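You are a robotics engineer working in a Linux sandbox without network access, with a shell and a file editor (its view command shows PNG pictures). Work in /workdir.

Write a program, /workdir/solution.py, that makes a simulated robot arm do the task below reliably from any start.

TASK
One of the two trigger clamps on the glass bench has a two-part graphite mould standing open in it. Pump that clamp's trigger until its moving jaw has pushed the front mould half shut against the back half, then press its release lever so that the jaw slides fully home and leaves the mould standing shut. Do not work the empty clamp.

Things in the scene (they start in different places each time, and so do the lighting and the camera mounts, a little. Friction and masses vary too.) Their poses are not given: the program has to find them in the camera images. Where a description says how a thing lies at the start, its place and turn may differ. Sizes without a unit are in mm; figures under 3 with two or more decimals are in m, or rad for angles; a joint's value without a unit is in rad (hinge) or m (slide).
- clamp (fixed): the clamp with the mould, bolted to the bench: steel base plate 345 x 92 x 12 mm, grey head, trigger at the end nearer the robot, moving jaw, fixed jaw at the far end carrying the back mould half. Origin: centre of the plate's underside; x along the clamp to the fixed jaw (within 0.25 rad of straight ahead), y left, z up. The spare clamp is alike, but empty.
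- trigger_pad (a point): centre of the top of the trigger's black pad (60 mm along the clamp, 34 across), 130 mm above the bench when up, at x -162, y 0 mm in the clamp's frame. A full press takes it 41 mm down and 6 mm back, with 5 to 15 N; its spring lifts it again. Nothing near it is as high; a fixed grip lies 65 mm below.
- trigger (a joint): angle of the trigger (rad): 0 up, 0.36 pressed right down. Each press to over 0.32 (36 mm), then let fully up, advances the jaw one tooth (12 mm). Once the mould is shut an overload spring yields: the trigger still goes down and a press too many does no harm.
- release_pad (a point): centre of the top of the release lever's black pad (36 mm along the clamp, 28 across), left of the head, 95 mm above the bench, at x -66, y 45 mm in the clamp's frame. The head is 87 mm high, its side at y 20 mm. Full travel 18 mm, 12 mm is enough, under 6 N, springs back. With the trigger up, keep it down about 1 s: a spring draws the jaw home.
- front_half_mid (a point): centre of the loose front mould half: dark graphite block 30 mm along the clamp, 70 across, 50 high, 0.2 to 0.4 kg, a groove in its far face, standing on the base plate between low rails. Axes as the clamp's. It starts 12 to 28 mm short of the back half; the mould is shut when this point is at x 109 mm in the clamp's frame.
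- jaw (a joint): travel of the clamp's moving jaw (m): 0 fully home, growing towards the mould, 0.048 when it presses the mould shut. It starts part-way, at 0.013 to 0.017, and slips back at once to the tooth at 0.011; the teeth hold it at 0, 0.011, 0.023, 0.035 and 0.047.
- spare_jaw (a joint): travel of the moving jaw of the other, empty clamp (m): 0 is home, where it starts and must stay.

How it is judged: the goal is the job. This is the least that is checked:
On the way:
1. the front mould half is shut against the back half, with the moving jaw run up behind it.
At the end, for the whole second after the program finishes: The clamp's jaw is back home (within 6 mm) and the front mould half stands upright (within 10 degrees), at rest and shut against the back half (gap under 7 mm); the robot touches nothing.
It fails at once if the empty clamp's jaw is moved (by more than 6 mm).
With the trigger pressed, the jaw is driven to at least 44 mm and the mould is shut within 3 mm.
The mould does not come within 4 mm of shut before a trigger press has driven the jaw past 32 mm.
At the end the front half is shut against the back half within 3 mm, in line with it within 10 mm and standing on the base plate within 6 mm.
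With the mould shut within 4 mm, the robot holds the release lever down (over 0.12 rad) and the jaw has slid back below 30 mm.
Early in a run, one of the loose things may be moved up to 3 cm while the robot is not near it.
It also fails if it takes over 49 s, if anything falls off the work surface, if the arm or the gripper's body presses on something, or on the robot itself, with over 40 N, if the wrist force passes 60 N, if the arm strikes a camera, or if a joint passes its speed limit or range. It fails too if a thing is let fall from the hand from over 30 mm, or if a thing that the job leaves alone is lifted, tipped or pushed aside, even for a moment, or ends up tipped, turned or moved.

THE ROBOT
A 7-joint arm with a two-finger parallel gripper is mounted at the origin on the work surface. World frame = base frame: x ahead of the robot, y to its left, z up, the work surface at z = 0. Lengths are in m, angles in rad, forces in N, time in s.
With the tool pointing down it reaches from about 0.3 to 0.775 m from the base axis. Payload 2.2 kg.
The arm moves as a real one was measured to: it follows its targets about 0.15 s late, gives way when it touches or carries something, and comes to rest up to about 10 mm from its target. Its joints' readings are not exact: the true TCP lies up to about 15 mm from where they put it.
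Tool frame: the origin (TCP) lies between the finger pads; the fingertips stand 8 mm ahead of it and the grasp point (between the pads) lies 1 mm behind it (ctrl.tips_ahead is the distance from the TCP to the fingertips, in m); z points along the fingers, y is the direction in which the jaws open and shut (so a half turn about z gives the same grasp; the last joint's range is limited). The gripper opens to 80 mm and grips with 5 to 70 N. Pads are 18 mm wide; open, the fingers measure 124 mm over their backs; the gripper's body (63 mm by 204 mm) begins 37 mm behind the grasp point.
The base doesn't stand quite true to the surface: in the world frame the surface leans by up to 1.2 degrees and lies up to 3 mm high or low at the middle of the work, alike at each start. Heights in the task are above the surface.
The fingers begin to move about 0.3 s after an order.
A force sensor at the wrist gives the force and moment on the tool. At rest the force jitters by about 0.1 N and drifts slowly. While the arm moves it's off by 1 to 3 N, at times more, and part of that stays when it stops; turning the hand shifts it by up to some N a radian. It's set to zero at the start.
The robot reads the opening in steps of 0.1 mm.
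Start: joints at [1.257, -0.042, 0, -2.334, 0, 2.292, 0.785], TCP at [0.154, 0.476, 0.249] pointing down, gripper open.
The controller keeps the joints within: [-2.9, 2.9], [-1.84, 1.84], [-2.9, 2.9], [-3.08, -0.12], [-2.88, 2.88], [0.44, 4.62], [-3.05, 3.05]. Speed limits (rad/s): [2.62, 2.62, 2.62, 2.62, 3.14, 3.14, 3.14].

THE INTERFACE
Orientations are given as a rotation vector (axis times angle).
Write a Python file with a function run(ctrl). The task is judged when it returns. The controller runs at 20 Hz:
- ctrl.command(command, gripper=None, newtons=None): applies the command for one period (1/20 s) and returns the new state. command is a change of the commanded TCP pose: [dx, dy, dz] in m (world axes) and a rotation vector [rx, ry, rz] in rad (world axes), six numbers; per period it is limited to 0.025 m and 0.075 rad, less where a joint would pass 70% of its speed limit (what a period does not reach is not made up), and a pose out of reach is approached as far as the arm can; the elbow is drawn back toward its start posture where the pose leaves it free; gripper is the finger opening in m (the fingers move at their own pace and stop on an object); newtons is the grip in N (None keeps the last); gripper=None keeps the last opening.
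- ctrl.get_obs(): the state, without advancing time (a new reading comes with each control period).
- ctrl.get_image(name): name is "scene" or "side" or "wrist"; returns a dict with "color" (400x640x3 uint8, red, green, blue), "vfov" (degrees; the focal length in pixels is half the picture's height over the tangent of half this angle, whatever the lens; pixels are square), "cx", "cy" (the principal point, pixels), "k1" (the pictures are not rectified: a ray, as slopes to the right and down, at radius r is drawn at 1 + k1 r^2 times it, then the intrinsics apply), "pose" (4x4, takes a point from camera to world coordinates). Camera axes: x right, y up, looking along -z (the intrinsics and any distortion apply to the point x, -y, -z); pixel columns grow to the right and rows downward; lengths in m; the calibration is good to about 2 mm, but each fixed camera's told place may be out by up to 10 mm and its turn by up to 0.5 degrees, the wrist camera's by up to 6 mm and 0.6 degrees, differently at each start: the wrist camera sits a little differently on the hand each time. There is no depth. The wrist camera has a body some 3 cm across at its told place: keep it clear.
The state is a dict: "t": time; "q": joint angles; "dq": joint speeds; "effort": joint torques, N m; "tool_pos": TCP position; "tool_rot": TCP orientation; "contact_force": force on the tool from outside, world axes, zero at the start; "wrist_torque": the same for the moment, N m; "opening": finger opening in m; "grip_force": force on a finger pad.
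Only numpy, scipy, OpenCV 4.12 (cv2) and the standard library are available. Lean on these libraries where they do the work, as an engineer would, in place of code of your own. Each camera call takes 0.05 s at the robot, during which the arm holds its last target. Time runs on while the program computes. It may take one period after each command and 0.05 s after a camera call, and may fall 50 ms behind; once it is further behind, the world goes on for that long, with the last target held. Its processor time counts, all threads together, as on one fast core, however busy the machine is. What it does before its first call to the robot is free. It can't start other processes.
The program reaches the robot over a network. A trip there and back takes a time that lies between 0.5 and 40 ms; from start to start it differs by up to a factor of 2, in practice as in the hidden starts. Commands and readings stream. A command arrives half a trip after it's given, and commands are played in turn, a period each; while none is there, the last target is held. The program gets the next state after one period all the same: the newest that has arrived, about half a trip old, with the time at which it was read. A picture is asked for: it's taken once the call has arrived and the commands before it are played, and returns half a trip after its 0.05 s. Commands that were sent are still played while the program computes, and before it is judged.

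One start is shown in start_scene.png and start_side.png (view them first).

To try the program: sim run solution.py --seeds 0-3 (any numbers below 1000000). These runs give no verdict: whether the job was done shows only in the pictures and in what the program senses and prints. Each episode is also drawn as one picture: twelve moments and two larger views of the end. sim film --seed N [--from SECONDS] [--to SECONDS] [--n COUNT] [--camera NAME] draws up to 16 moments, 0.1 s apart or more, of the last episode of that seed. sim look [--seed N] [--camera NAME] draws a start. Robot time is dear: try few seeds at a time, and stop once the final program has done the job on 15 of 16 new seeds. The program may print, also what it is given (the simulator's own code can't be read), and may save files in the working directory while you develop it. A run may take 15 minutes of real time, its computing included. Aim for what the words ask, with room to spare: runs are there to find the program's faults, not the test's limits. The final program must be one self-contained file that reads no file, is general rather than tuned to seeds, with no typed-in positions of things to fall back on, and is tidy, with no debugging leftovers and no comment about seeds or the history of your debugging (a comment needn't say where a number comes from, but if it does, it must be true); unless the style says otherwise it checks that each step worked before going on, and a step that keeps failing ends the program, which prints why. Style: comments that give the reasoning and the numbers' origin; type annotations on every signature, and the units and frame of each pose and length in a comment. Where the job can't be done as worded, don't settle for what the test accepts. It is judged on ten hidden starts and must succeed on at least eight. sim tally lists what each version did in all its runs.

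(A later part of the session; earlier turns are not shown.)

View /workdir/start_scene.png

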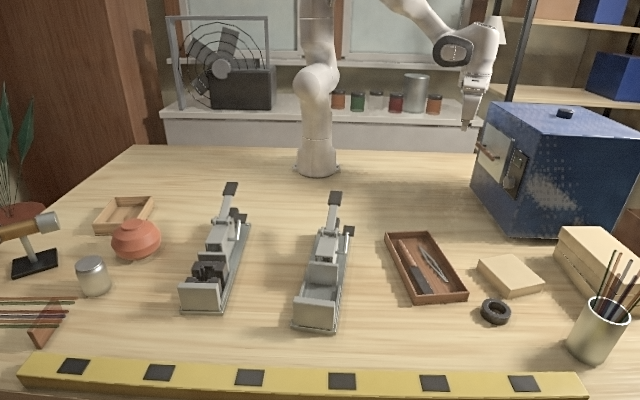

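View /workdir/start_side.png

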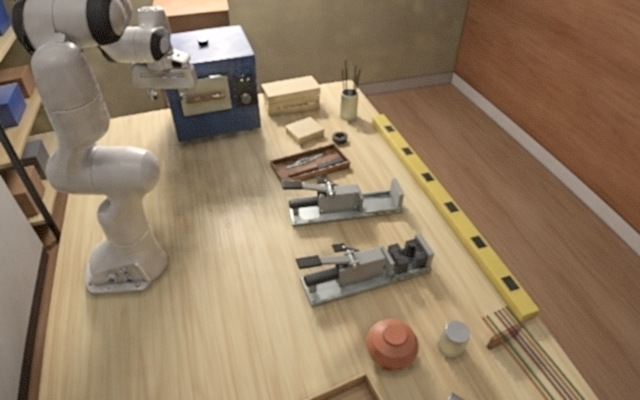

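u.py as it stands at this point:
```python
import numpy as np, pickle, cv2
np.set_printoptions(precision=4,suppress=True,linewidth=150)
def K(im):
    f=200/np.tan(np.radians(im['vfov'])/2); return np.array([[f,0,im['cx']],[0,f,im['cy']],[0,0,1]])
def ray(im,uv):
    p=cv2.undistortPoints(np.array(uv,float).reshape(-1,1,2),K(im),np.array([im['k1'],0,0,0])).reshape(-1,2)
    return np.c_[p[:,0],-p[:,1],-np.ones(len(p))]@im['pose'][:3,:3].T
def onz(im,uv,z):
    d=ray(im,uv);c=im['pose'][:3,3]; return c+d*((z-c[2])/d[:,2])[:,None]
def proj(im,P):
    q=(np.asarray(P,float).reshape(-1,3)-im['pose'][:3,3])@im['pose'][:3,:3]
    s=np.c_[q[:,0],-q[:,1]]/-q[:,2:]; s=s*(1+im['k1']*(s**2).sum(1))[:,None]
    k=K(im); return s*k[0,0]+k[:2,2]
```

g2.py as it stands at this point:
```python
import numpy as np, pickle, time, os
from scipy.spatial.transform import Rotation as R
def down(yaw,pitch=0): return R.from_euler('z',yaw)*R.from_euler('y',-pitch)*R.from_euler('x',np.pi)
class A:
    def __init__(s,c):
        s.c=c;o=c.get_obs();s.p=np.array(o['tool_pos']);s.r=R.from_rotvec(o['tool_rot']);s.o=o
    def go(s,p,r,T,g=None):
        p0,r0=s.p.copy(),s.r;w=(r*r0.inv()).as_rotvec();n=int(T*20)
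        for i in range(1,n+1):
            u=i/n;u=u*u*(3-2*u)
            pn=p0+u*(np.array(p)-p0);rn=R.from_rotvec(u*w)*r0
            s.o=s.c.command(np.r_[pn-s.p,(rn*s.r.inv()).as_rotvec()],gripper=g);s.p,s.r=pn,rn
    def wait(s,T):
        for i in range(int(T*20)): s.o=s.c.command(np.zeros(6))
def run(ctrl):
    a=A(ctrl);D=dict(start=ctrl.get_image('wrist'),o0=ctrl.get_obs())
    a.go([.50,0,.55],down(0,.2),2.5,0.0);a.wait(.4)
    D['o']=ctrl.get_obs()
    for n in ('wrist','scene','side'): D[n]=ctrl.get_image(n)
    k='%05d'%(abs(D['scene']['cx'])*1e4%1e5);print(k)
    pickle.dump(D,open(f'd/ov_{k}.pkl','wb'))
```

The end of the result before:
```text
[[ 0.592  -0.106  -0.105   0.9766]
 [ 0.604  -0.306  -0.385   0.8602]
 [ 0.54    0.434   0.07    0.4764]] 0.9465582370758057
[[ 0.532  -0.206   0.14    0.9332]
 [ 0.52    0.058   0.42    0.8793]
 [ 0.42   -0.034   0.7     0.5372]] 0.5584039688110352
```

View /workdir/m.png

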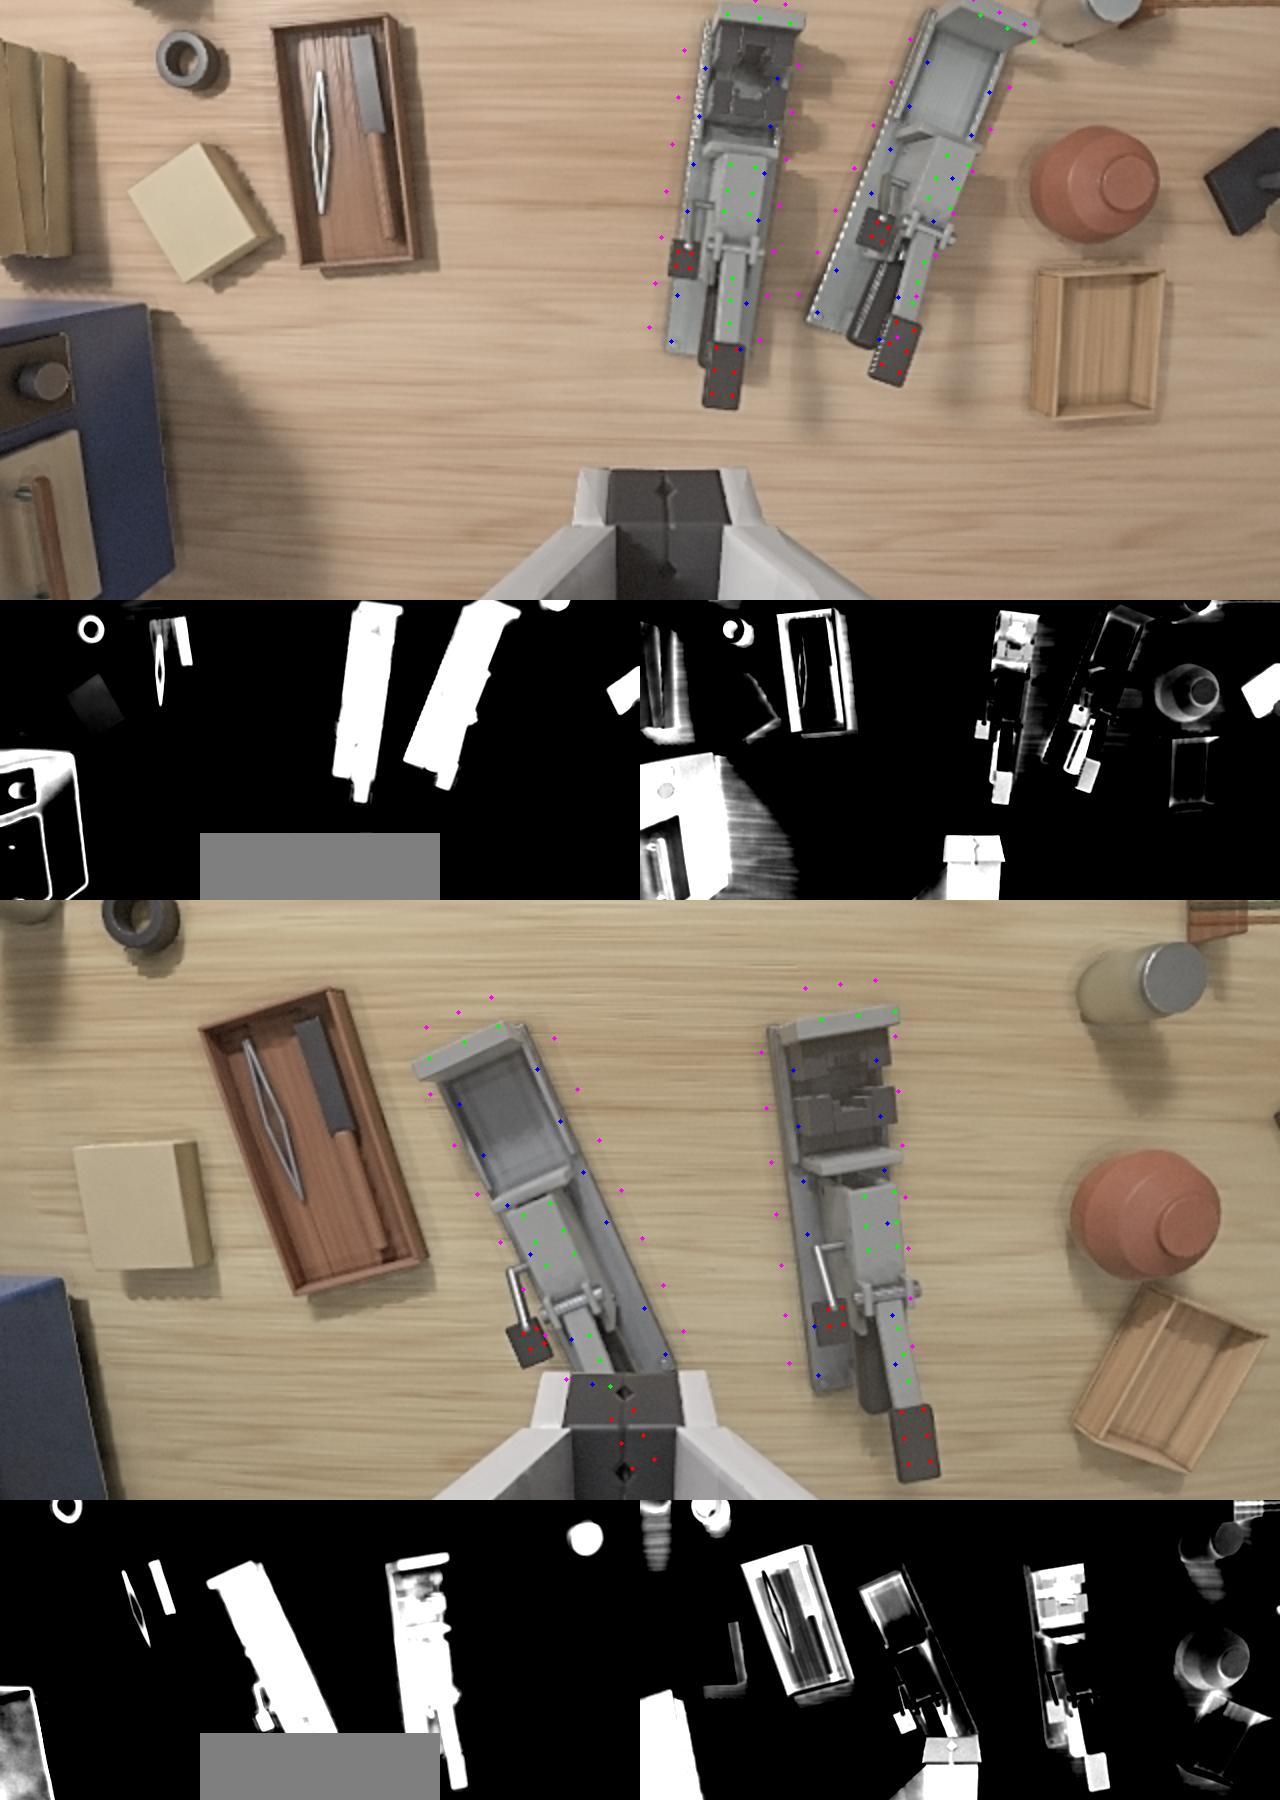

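```bash
cd /workdir; rm d/ov_*; (sed -n '1,/^def run/p' g1.py | sed '$d'; cat u.py; sed '1d;/^if __name__/,$d' co.py; cat <<'E'
def run(ctrl):
    a=A(ctrl);D=dict(start=ctrl.get_image('wrist'),o0=ctrl.get_obs())
    a.go([.50,0,.55],down(0,.25),2.2,0.0);a.wait(.4)
    D['o']=ctrl.get_obs()
    for n in ('wrist','scene','side'): D[n]=ctrl.get_image(n)
    r,_=search(D['wrist']);print(r);D['r']=r
    lum,_=feats(D['wrist']);dk=[]
    for x,y,w,s in r[:2]:
        f=lambda P:lum[tuple(proj(D['wrist'],R.from_euler('z',w).apply(P)+[x,y,0]).round().astype(int).T[::-1])].mean()
        dk.append(f(LIGHT)-f(grid([85,95,130,140,150],[-25,0,25],62)))
    print(dk);x,y,w,s=r[np.argmax(dk)];D['c']=(x,y,w)
    for k,p,T in (('A',[.01,-.057,.265],2.2),('B',[.11,-.057,.19],.8)):
        a.go(R.from_euler('z',w).apply(p)+[x,y,0],down(w+np.pi/2),T);a.wait(.4);D[k]=ctrl.get_image('wrist');D['o'+k]=ctrl.get_obs()
    k='%05d'%(abs(D['scene']['pose'][0,3])*1e7%1e5);print(k)
    pickle.dump(D,open(f'd/ov_{k}.pkl','wb'))
E
) > g2.py
sim run g2.py --seeds 4-11 | grep -v drawn; python3 -c "
from u import *
import glob
F=sorted(glob.glob('d/ov_*'));D=[pickle.load(open(f,'rb')) for f in F];print(F)
for k in ('wrist','A','B'):
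  im=[d[k]['color'][...,::-1] for d in D]
  cv2.imwrite(f'm_{k}.png',np.vstack([np.hstack(im[i:i+2]) for i in range(0,8,2)]))
im=[cv2.resize(d['start']['color'][260:380,120:500,::-1],None,fx=2,fy=2,interpolation=cv2.INTER_CUBIC) for d in D]
cv2.imwrite('m0.png',np.vstack([np.hstack(im[i:i+2]) for i in range(0,8,2)]))
for d in D:
  o=d['o0'];from scipy.spatial.transform import Rotation as R
  T=np.eye(4);T[:3,:3]=R.from_rotvec(o['tool_rot']).as_matrix();T[:3,3]=o['tool_pos'];X=np.linalg.inv(T)@d['start']['pose'];s=d['start'];print(X[:3,3],R.from_matrix(X[:3,:3]).as_euler('xyz',degrees=True),s['vfov'],s['cx'],s['cy'],s['k1'],o['opening'])
"
```

```text
seed 4: ran (8.36 s, 0.3 s of it while the program computed)
  peaks (forces smoothed over 0.04 s; joint_speed as a share of its limit): {'wrist_N': 1.41, 'joint_speed': 0.3}
  printed:
    [[ 0.572  -0.314  -0.35    0.8946]
     [ 0.608   0.31   -0.105   0.7433]
     [ 0.468  -0.214  -0.49    0.5342]]
    [np.float32(0.22287083), np.float32(0.59473324)]
    92604
seed 5: ran (8.35 s, 0.29 s of it while the program computed)
  peaks (forces smoothed over 0.04 s; joint_speed as a share of its limit): {'wrist_N': 1.41, 'joint_speed': 0.32}
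  printed:
    [[ 0.568   0.118  -0.105   0.9653]
     [ 0.544   0.31    0.07    0.8997]
     [ 0.564   0.406  -0.665   0.521 ]]
    [np.float32(0.75921535), np.float32(0.16810131)]
    18298
seed 6: ran (8.34 s, 0.29 s of it while the program computed)
  peaks (forces smoothed over 0.04 s; joint_speed as a share of its limit): {'wrist_N': 1.41, 'joint_speed': 0.45}
  printed:
    [[ 0.608  -0.154  -0.07    0.9654]
     [ 0.56    0.326  -0.175   0.9065]
     [ 0.66    0.234  -0.595   0.5367]]
    [np.float32(0.74468184), np.float32(0.40156317)]
    61068
seed 7: ran (8.33 s, 0.31 s of it while the program computed)
  peaks (forces smoothed over 0.04 s; joint_speed as a share of its limit): {'wrist_N': 1.4, 'joint_speed': 0.4}
  printed:
    [[ 0.616  -0.082  -0.14    0.9958]
     [ 0.648  -0.31    0.35    0.9265]
     [ 0.696  -0.218   0.49    0.5735]]
    [np.float32(0.78763247), np.float32(0.3697896)]
    70580
seed 8: ran (8.42 s, 0.37 s of it while the program computed)
  peaks (forces smoothed over 0.04 s; joint_speed as a share of its limit): {'wrist_N': 1.41, 'joint_speed': 0.33}
  printed:
    [[ 0.648  -0.078  -0.07    0.9771]
     [ 0.6     0.278   0.175   0.8156]
     [ 0.612   0.15   -0.56    0.4972]]
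    [np.float32(0.15541124), np.float32(0.65070724)]
    94906
seed 9: ran (8.36 s, 0.33 s of it while the program computed)
  peaks (forces smoothed over 0.04 s; joint_speed as a share of its limit): {'wrist_N': 1.41, 'joint_speed': 0.42}
  printed:
    [[ 0.62    0.01    0.105   0.885 ]
     [ 0.524  -0.35    0.245   0.8727]
     [ 0.636  -0.258   0.21    0.5224]]
    [np.float32(0.6052904), np.float32(0.29891157)]
    88384
seed 10: ran (8.31 s, 0.24 s of it while the program computed)
  peaks (forces smoothed over 0.04 s; joint_speed as a share of its limit): {'wrist_N': 1.4, 'joint_speed': 0.37}
  printed:
    [[ 0.632   0.006  -0.14    0.9822]
     [ 0.58   -0.286   0.105   0.929 ]
     [ 0.512   0.418  -0.21    0.5312]]
    [np.float32(0.7280812), np.float32(0.31825018)]
    67067
seed 11: ran (8.31 s, 0.25 s of it while the program computed)
  peaks (forces smoothed over 0.04 s; joint_speed as a share of its limit): {'wrist_N': 1.4, 'joint_speed': 0.29}
  printed:
    [[ 0.612   0.01   -0.105   0.9871]
     [ 0.576   0.15   -0.175   0.9125]
     [ 0.572   0.446  -0.595   0.497 ]]
    [np.float32(0.3863802), np.float32(0.7191658)]
    76233
8 run
['d/ov_18298.pkl', 'd/ov_61068.pkl', 'd/ov_67067.pkl', 'd/ov_70580.pkl', 'd/ov_76233.pkl', 'd/ov_88384.pkl', 'd/ov_92604.pkl', 'd/ov_94906.pkl']
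[ 0.067  -0.0031 -0.0848] [161.6093  -0.0738  89.9358] 68.12797089934477 313.20122204857904 198.937040122538 -0.05580465763678167 0.08054599999999999
[ 0.067  -0.0031 -0.0848] [161.6086  -0.0739  89.9361] 68.12797089934477 313.20122204857904 198.937040122538 -0.05580465763678167 0.08054599999999999
[ 0.067  -0.0031 -0.0848] [161.6083  -0.0745  89.9376] 68.12797089934477 313.20122204857904 198.937040122538 -0.05580465763678167 0.08054599999999999
[ 0.067  -0.0031 -0.0848] [161.6082  -0.0743  89.9355] 68.12797089934477 313.20122204857904 198.937040122538 -0.05580465763678167 0.08054599999999999
[ 0.067  -0.0031 -0.0848] [161.6061  -0.0741  89.9358] 68.12797089934477 313.20122204857904 198.937040122538 -0.05580465763678167 0.08054599999999999
[ 0.067  -0.0031 -0.0848] [161.6084  -0.0727  89.9345] 68.12797089934477 313.20122204857904 198.937040122538 -0.05580465763678167 0.08054599999999999
[ 0.067  -0.0031 -0.0848] [161.6079  -0.074   89.9355] 68.12797089934477 313.20122204857904 198.937040122538 -0.05580465763678167 0.08054599999999999
[ 0.067  -0.0031 -0.0848] [161.6087  -0.0739  89.9342] 68.12797089934477 313.20122204857904 198.937040122538 -0.05580465763678167 0.08054599999999999
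```

View /workdir/m_wrist.png

View /workdir/m_A.png

View /workdir/m_B.png

View /workdir/m0.png

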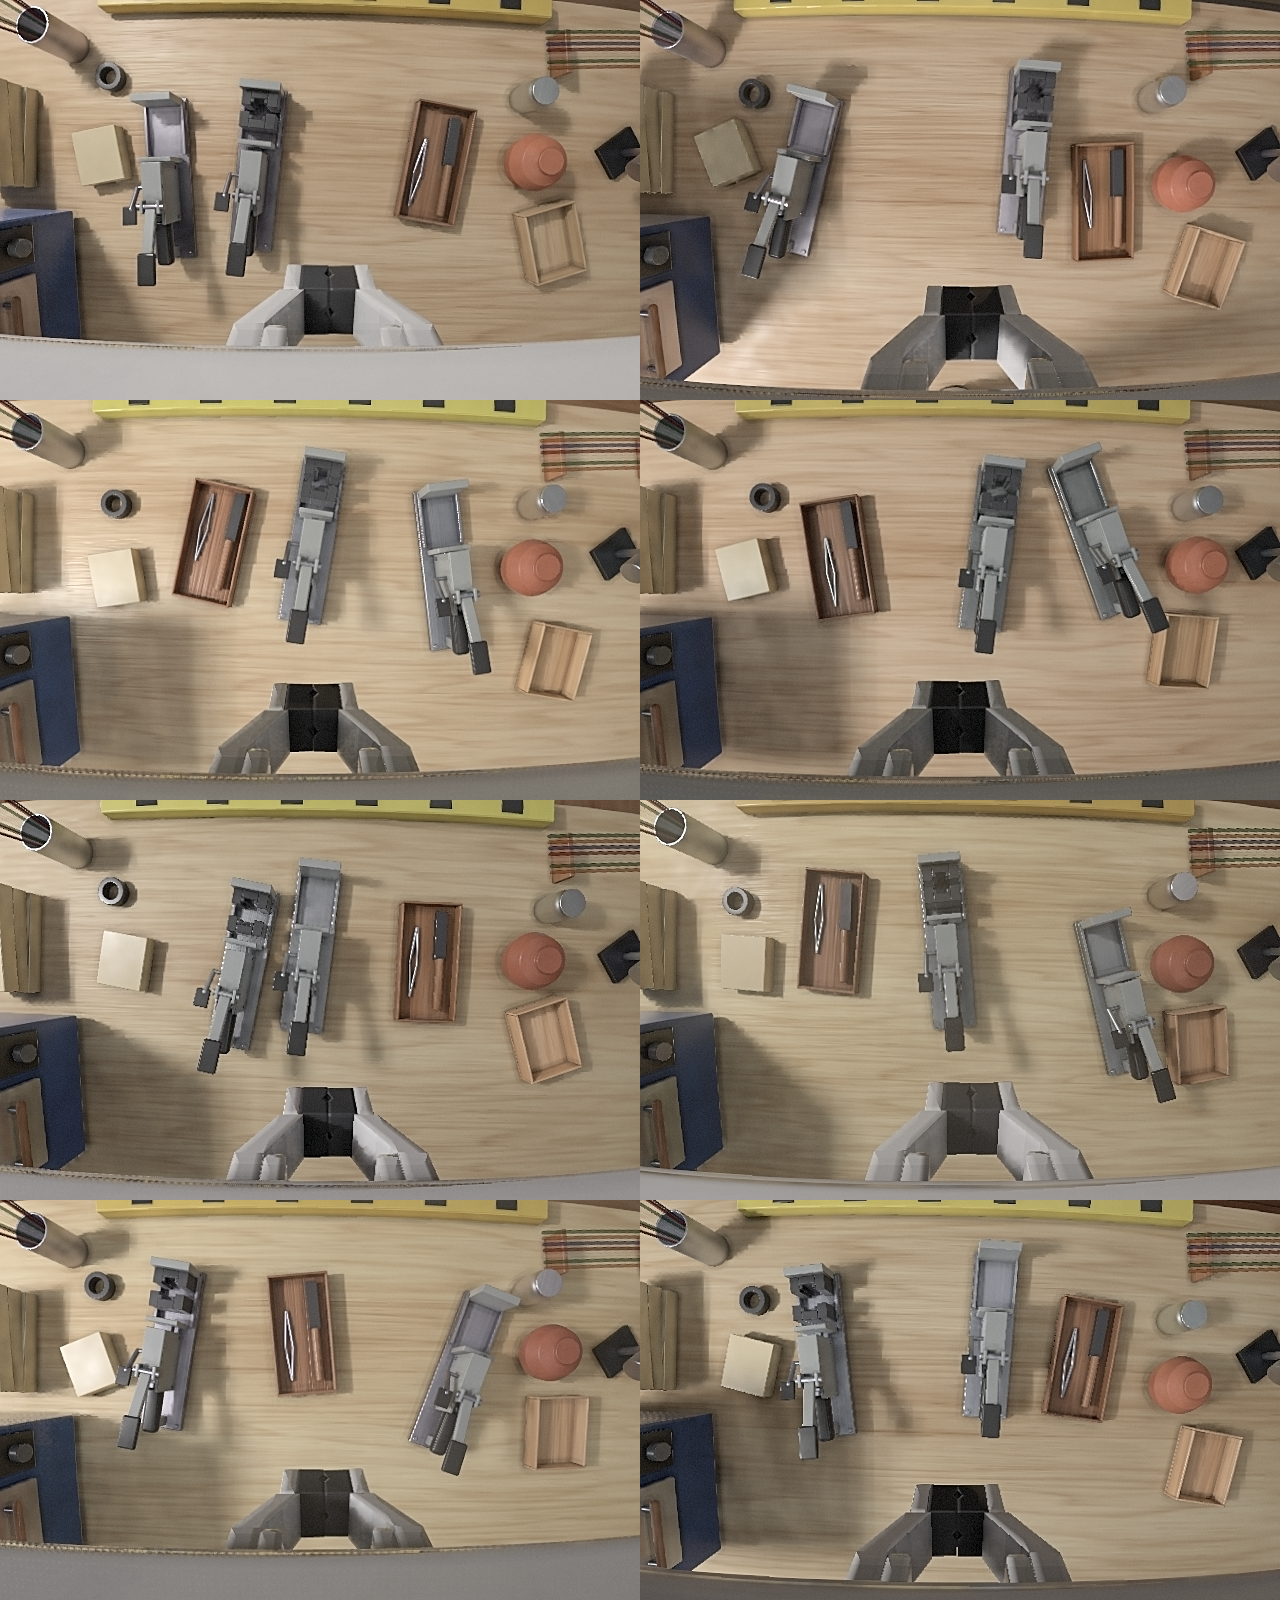

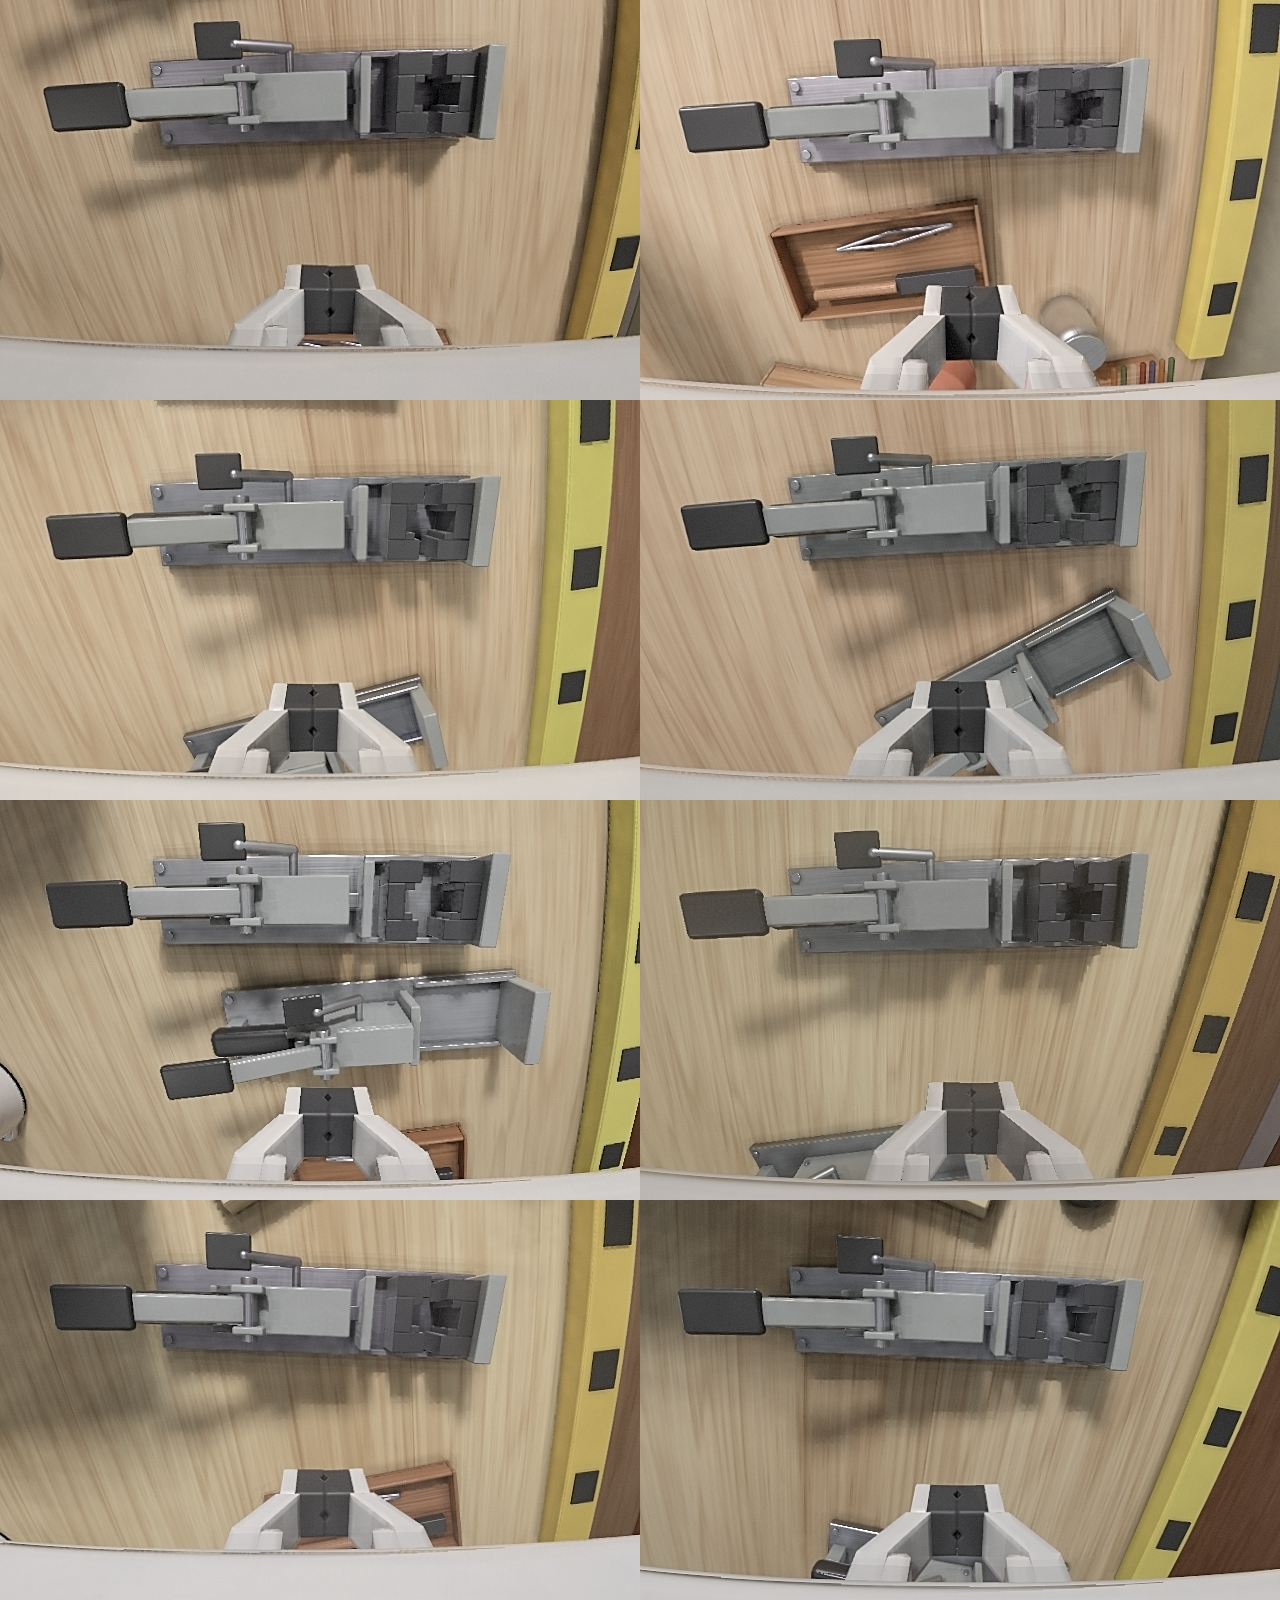

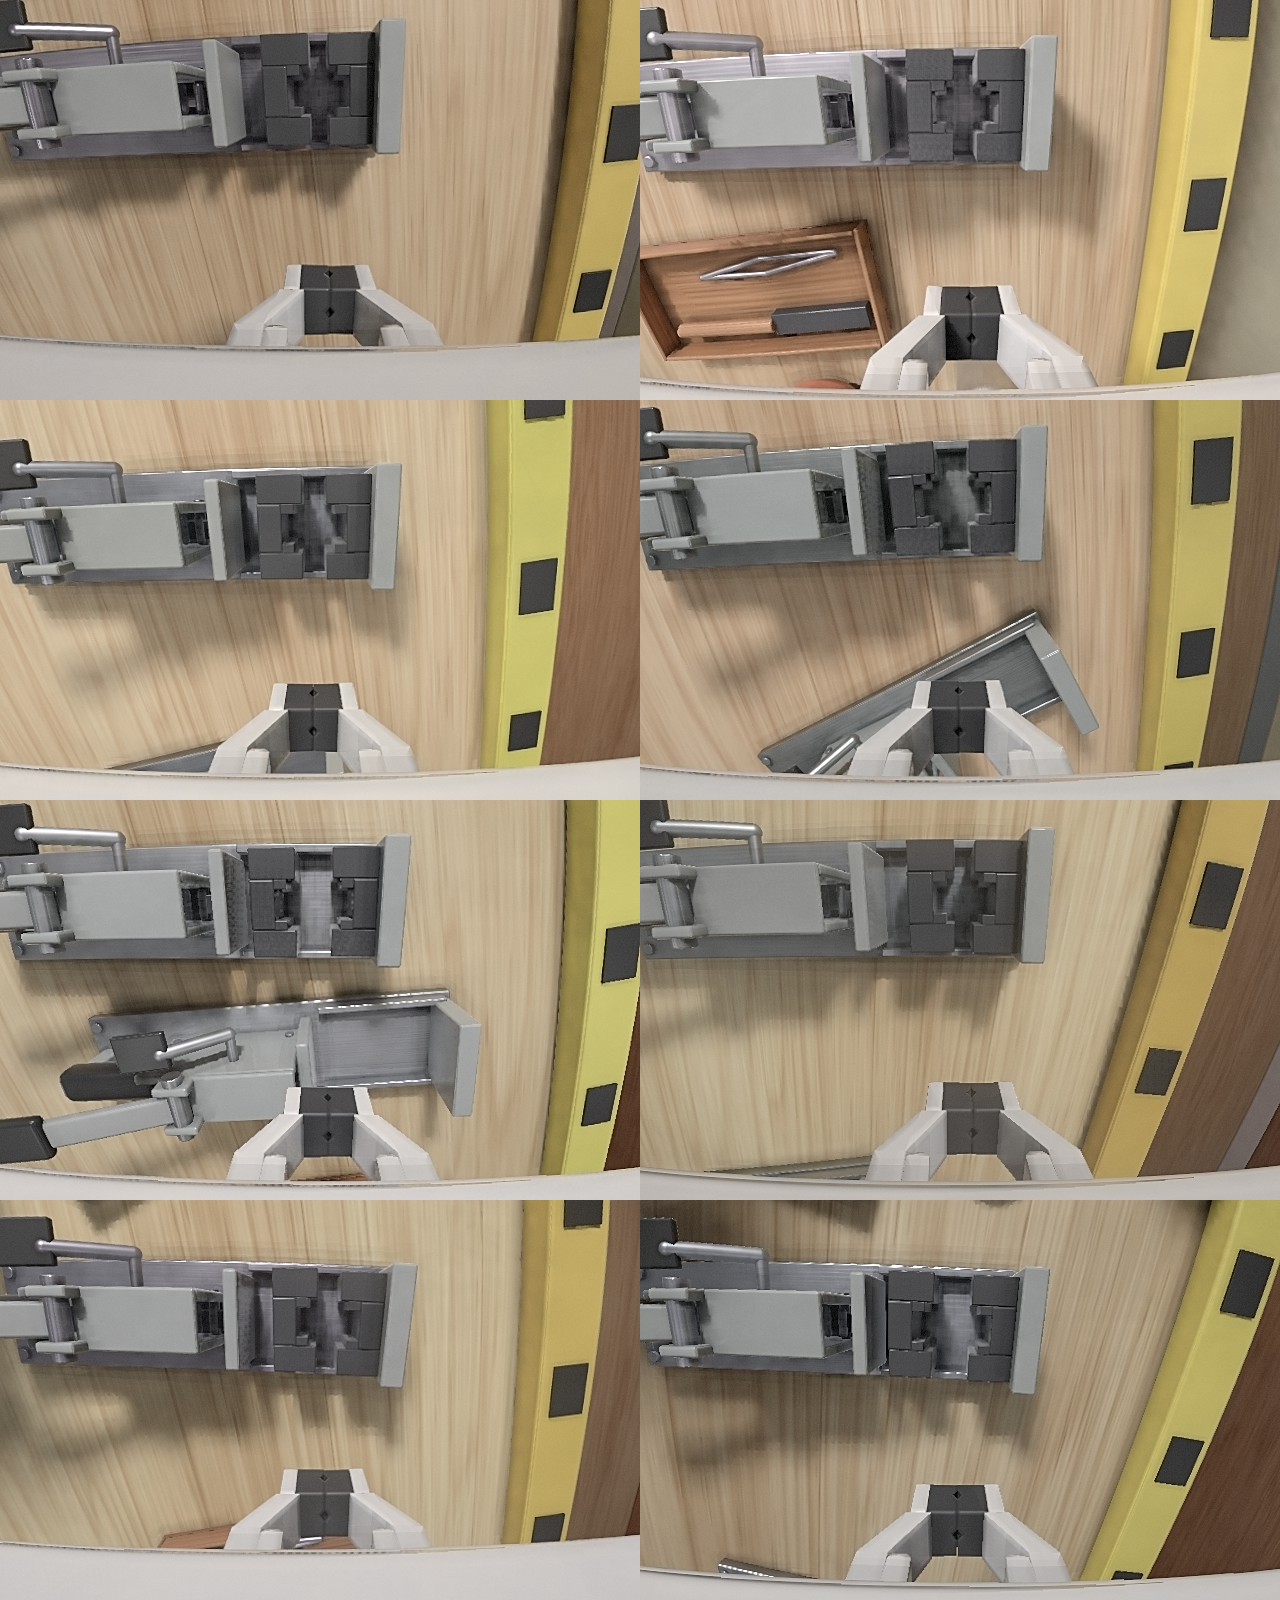

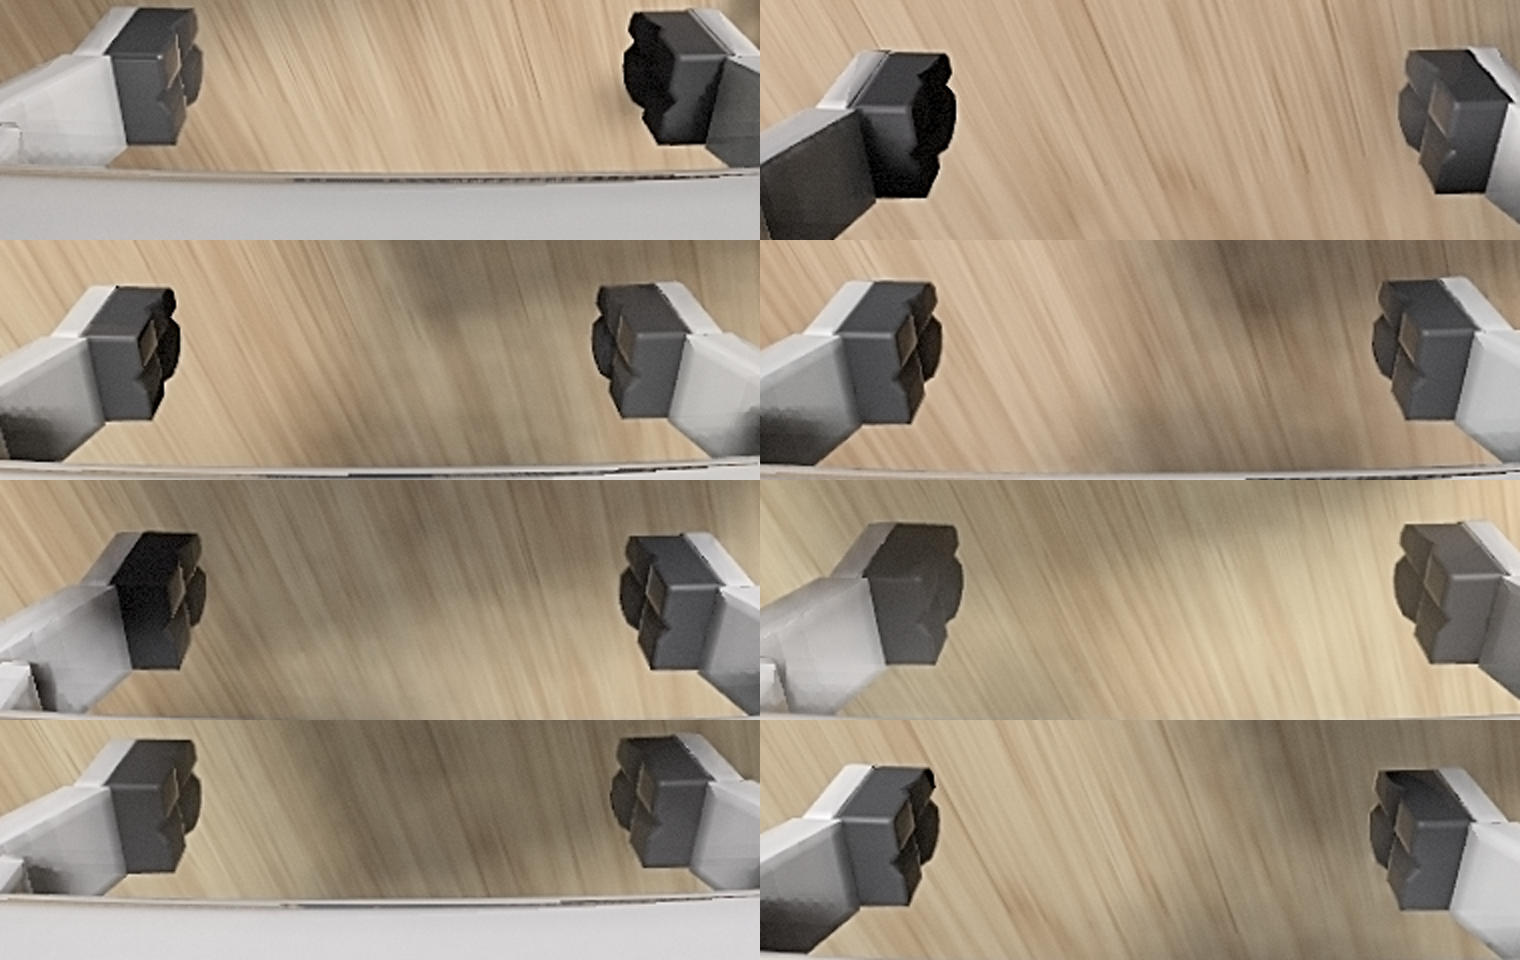

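```bash
cd /workdir; cat > ef.py <<'E'
from u import *
import glob,itertools
from scipy.optimize import least_squares
from scipy.spatial.transform import Rotation as R
from scipy.ndimage import map_coordinates
D=[pickle.load(open(f,'rb')) for f in sorted(glob.glob('d/ov_*'))]
def toolT(o):
    T=np.eye(4);T[:3,:3]=R.from_rotvec(o['tool_rot']).as_matrix();T[:3,3]=o['tool_pos'];return T
def chans(im,s):
    c=cv2.GaussianBlur(im['color'].astype(np.float32),(0,0),s)+8
    return np.stack([np.log(c.mean(2)),-3*(c.max(2)-c.min(2))/c.max(2)])
def samp(ch,k,uv): return map_coordinates(ch,[np.broadcast_to(k,uv.shape[:-1]),uv[...,1],uv[...,0]],order=1,mode='nearest')
def build(E,n=6):
    P=[];N=[];k=[];s=[]
    for a,b,o,c,sg in E:
        for t in np.linspace(0,1,n): P.append(np.add(a,t*np.subtract(b,a)));N.append(np.subtract(b,a)/np.linalg.norm(np.subtract(b,a)));k.append(c);s.append(np.array(o)*sg)
    return np.array(P)/1000,np.array(N),np.array(k),np.array(s,float)
def normals(f,M):
    P,T,k,O=M;u=f(P);t=f(P+T*1e-3)-u;n=np.c_[-t[:,1],t[:,0]];n/=np.linalg.norm(n,axis=1)[:,None]
    return u,n*np.sign(((f(P+O*1e-3)-u)*n).sum(1))[:,None]
def match(ch,f,M,r):
    u,n=normals(f,M);d=np.arange(-r,r+.01,.25);q=u[:,None]+d[:,None]*n[:,None]
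    g=samp(ch,M[2][:,None],q+n[:,None])-samp(ch,M[2][:,None],q-n[:,None])
    j=g.argmax(1);i=np.arange(len(u));ok=(g[i,j]>.08)&(u[:,0]>4)&(u[:,0]<635)&(u[:,1]>4)
    return q[i,j],n,ok
def fingers(w,zr=-9,xh=9,ins=0):
    E=[]
    for s in (1,-1):
        y=s*(w+ins)
        E+=[((xh,y+s*1.5,8),(xh,y+s*6,8),(0,0,1),0,1),((-xh,y+s*1.5,zr),(-xh,y+s*6,zr),(-1,0,0),0,1),
            ((7,y,8),(3,y,8),(0,-s,0),0,1),((-3,y,8),(-7,y,8),(0,-s,0),0,1),((-xh,y,6),(-xh,y,2),(0,-s,0),0,1),((-xh,y,-3),(-xh,y,-7),(0,-s,0),0,1)]
    return build(E,4)
def cam(d):
    im=dict(d['start']);im['pose']=np.linalg.inv(toolT(d['o0']))@im['pose'];return im
def fit_f(d,M):
    im=cam(d);ch=chans(im,1.5);u,n=normals(lambda P:proj(im,P),M)
    G=np.array(list(itertools.product(np.arange(-8,8.1,1),repeat=3)))/1000
    uv=proj(im,M[0][None]-G[:,None]).reshape(len(G),-1,2)
    sc=np.tanh((samp(ch,0,uv+2*n)-samp(ch,0,uv-2*n))/.4).mean(1);x=G[sc.argmax()];ch=chans(im,.7)
    for r in (3,2):
        q,n,ok=match(ch,lambda P:proj(im,P-x),M,r)
        s=least_squares(lambda x:((proj(im,M[0]-x)-q)*n).sum(1)[ok],x,loss='soft_l1',f_scale=.5,x_scale=1e-3);x=s.x
    return x,q,n,ok,s,sc.max()
if __name__=='__main__':
    M=fingers(40.27);F=[fit_f(d,M) for d in D]
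    for f in F: print(f[0]*1000,f[3].mean(),f[4].fun.std(),f[5])
    def res(p):
        M=fingers(40.27,p[0],p[1]);return np.concatenate([((proj(cam(d),M[0]-p[2+3*i:5+3*i]/1000)-f[1])*f[2]).sum(1)[f[3]] for i,(d,f) in enumerate(zip(D,F))])
    s=least_squares(res,np.r_[-9,9,np.ravel([f[0]*1000 for f in F])],loss='soft_l1');print(s.x[:2],s.x[2:].reshape(-1,3),s.x[2:].reshape(-1,3).mean(0),s.fun.std())
    O=[]
    for d,f in zip(D,F):
        v=cv2.resize(d['start']['color'][...,::-1],None,fx=2,fy=2,interpolation=cv2.INTER_CUBIC)
        for u in proj(cam(d),M[0]-f[0]): cv2.circle(v,tuple((u*2+1).astype(int)),1,(0,0,255),-1)
        O.append(v[510:750,240:1000])
    cv2.imwrite('m0.png',np.vstack([np.hstack(O[i:i+2]) for i in range(0,8,2)]))
E
python3 ef.py
```

View /workdir/m0.png

```text
[-3.6592 -1.8693 -1.5083] 0.8125 0.3632362684586678 0.7485218
[-0.1824 -2.3572  5.7077] 0.7916666666666666 0.5794509493226959 0.73600036
[ 3.8618  3.2942 -1.5175] 0.8125 0.6459312217285428 0.75830823
[0.1643 1.2266 2.5486] 0.8125 0.7200485106079342 0.7214403
[ 5.0661 -1.8596 -0.5174] 0.8125 0.3803874313468952 0.75817984
[ 0.5279 -2.7989  2.7776] 0.7916666666666666 0.31026568712287983 0.7072279
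[-0.6752 -0.6927 -3.6433] 0.8333333333333334 0.9002894438171951 0.69411093
[1.3565 1.8556 2.8815] 0.8125 0.7516873257649466 0.68019766
[-8.9415 29.73  ] [[-24.4294  -1.8719  -1.3862]
 [-20.9437  -2.3537   5.8363]
 [-16.8852   3.3128  -1.3691]
 [-20.578    1.2369   2.7165]
 [-15.7069  -1.865   -0.395 ]
 [-20.2407  -2.799    2.8962]
 [-21.4097  -0.684   -3.4325]
 [-19.4054   1.8404   3.0013]] [-19.9499  -0.3979   0.9834] 0.6089497887614415
```

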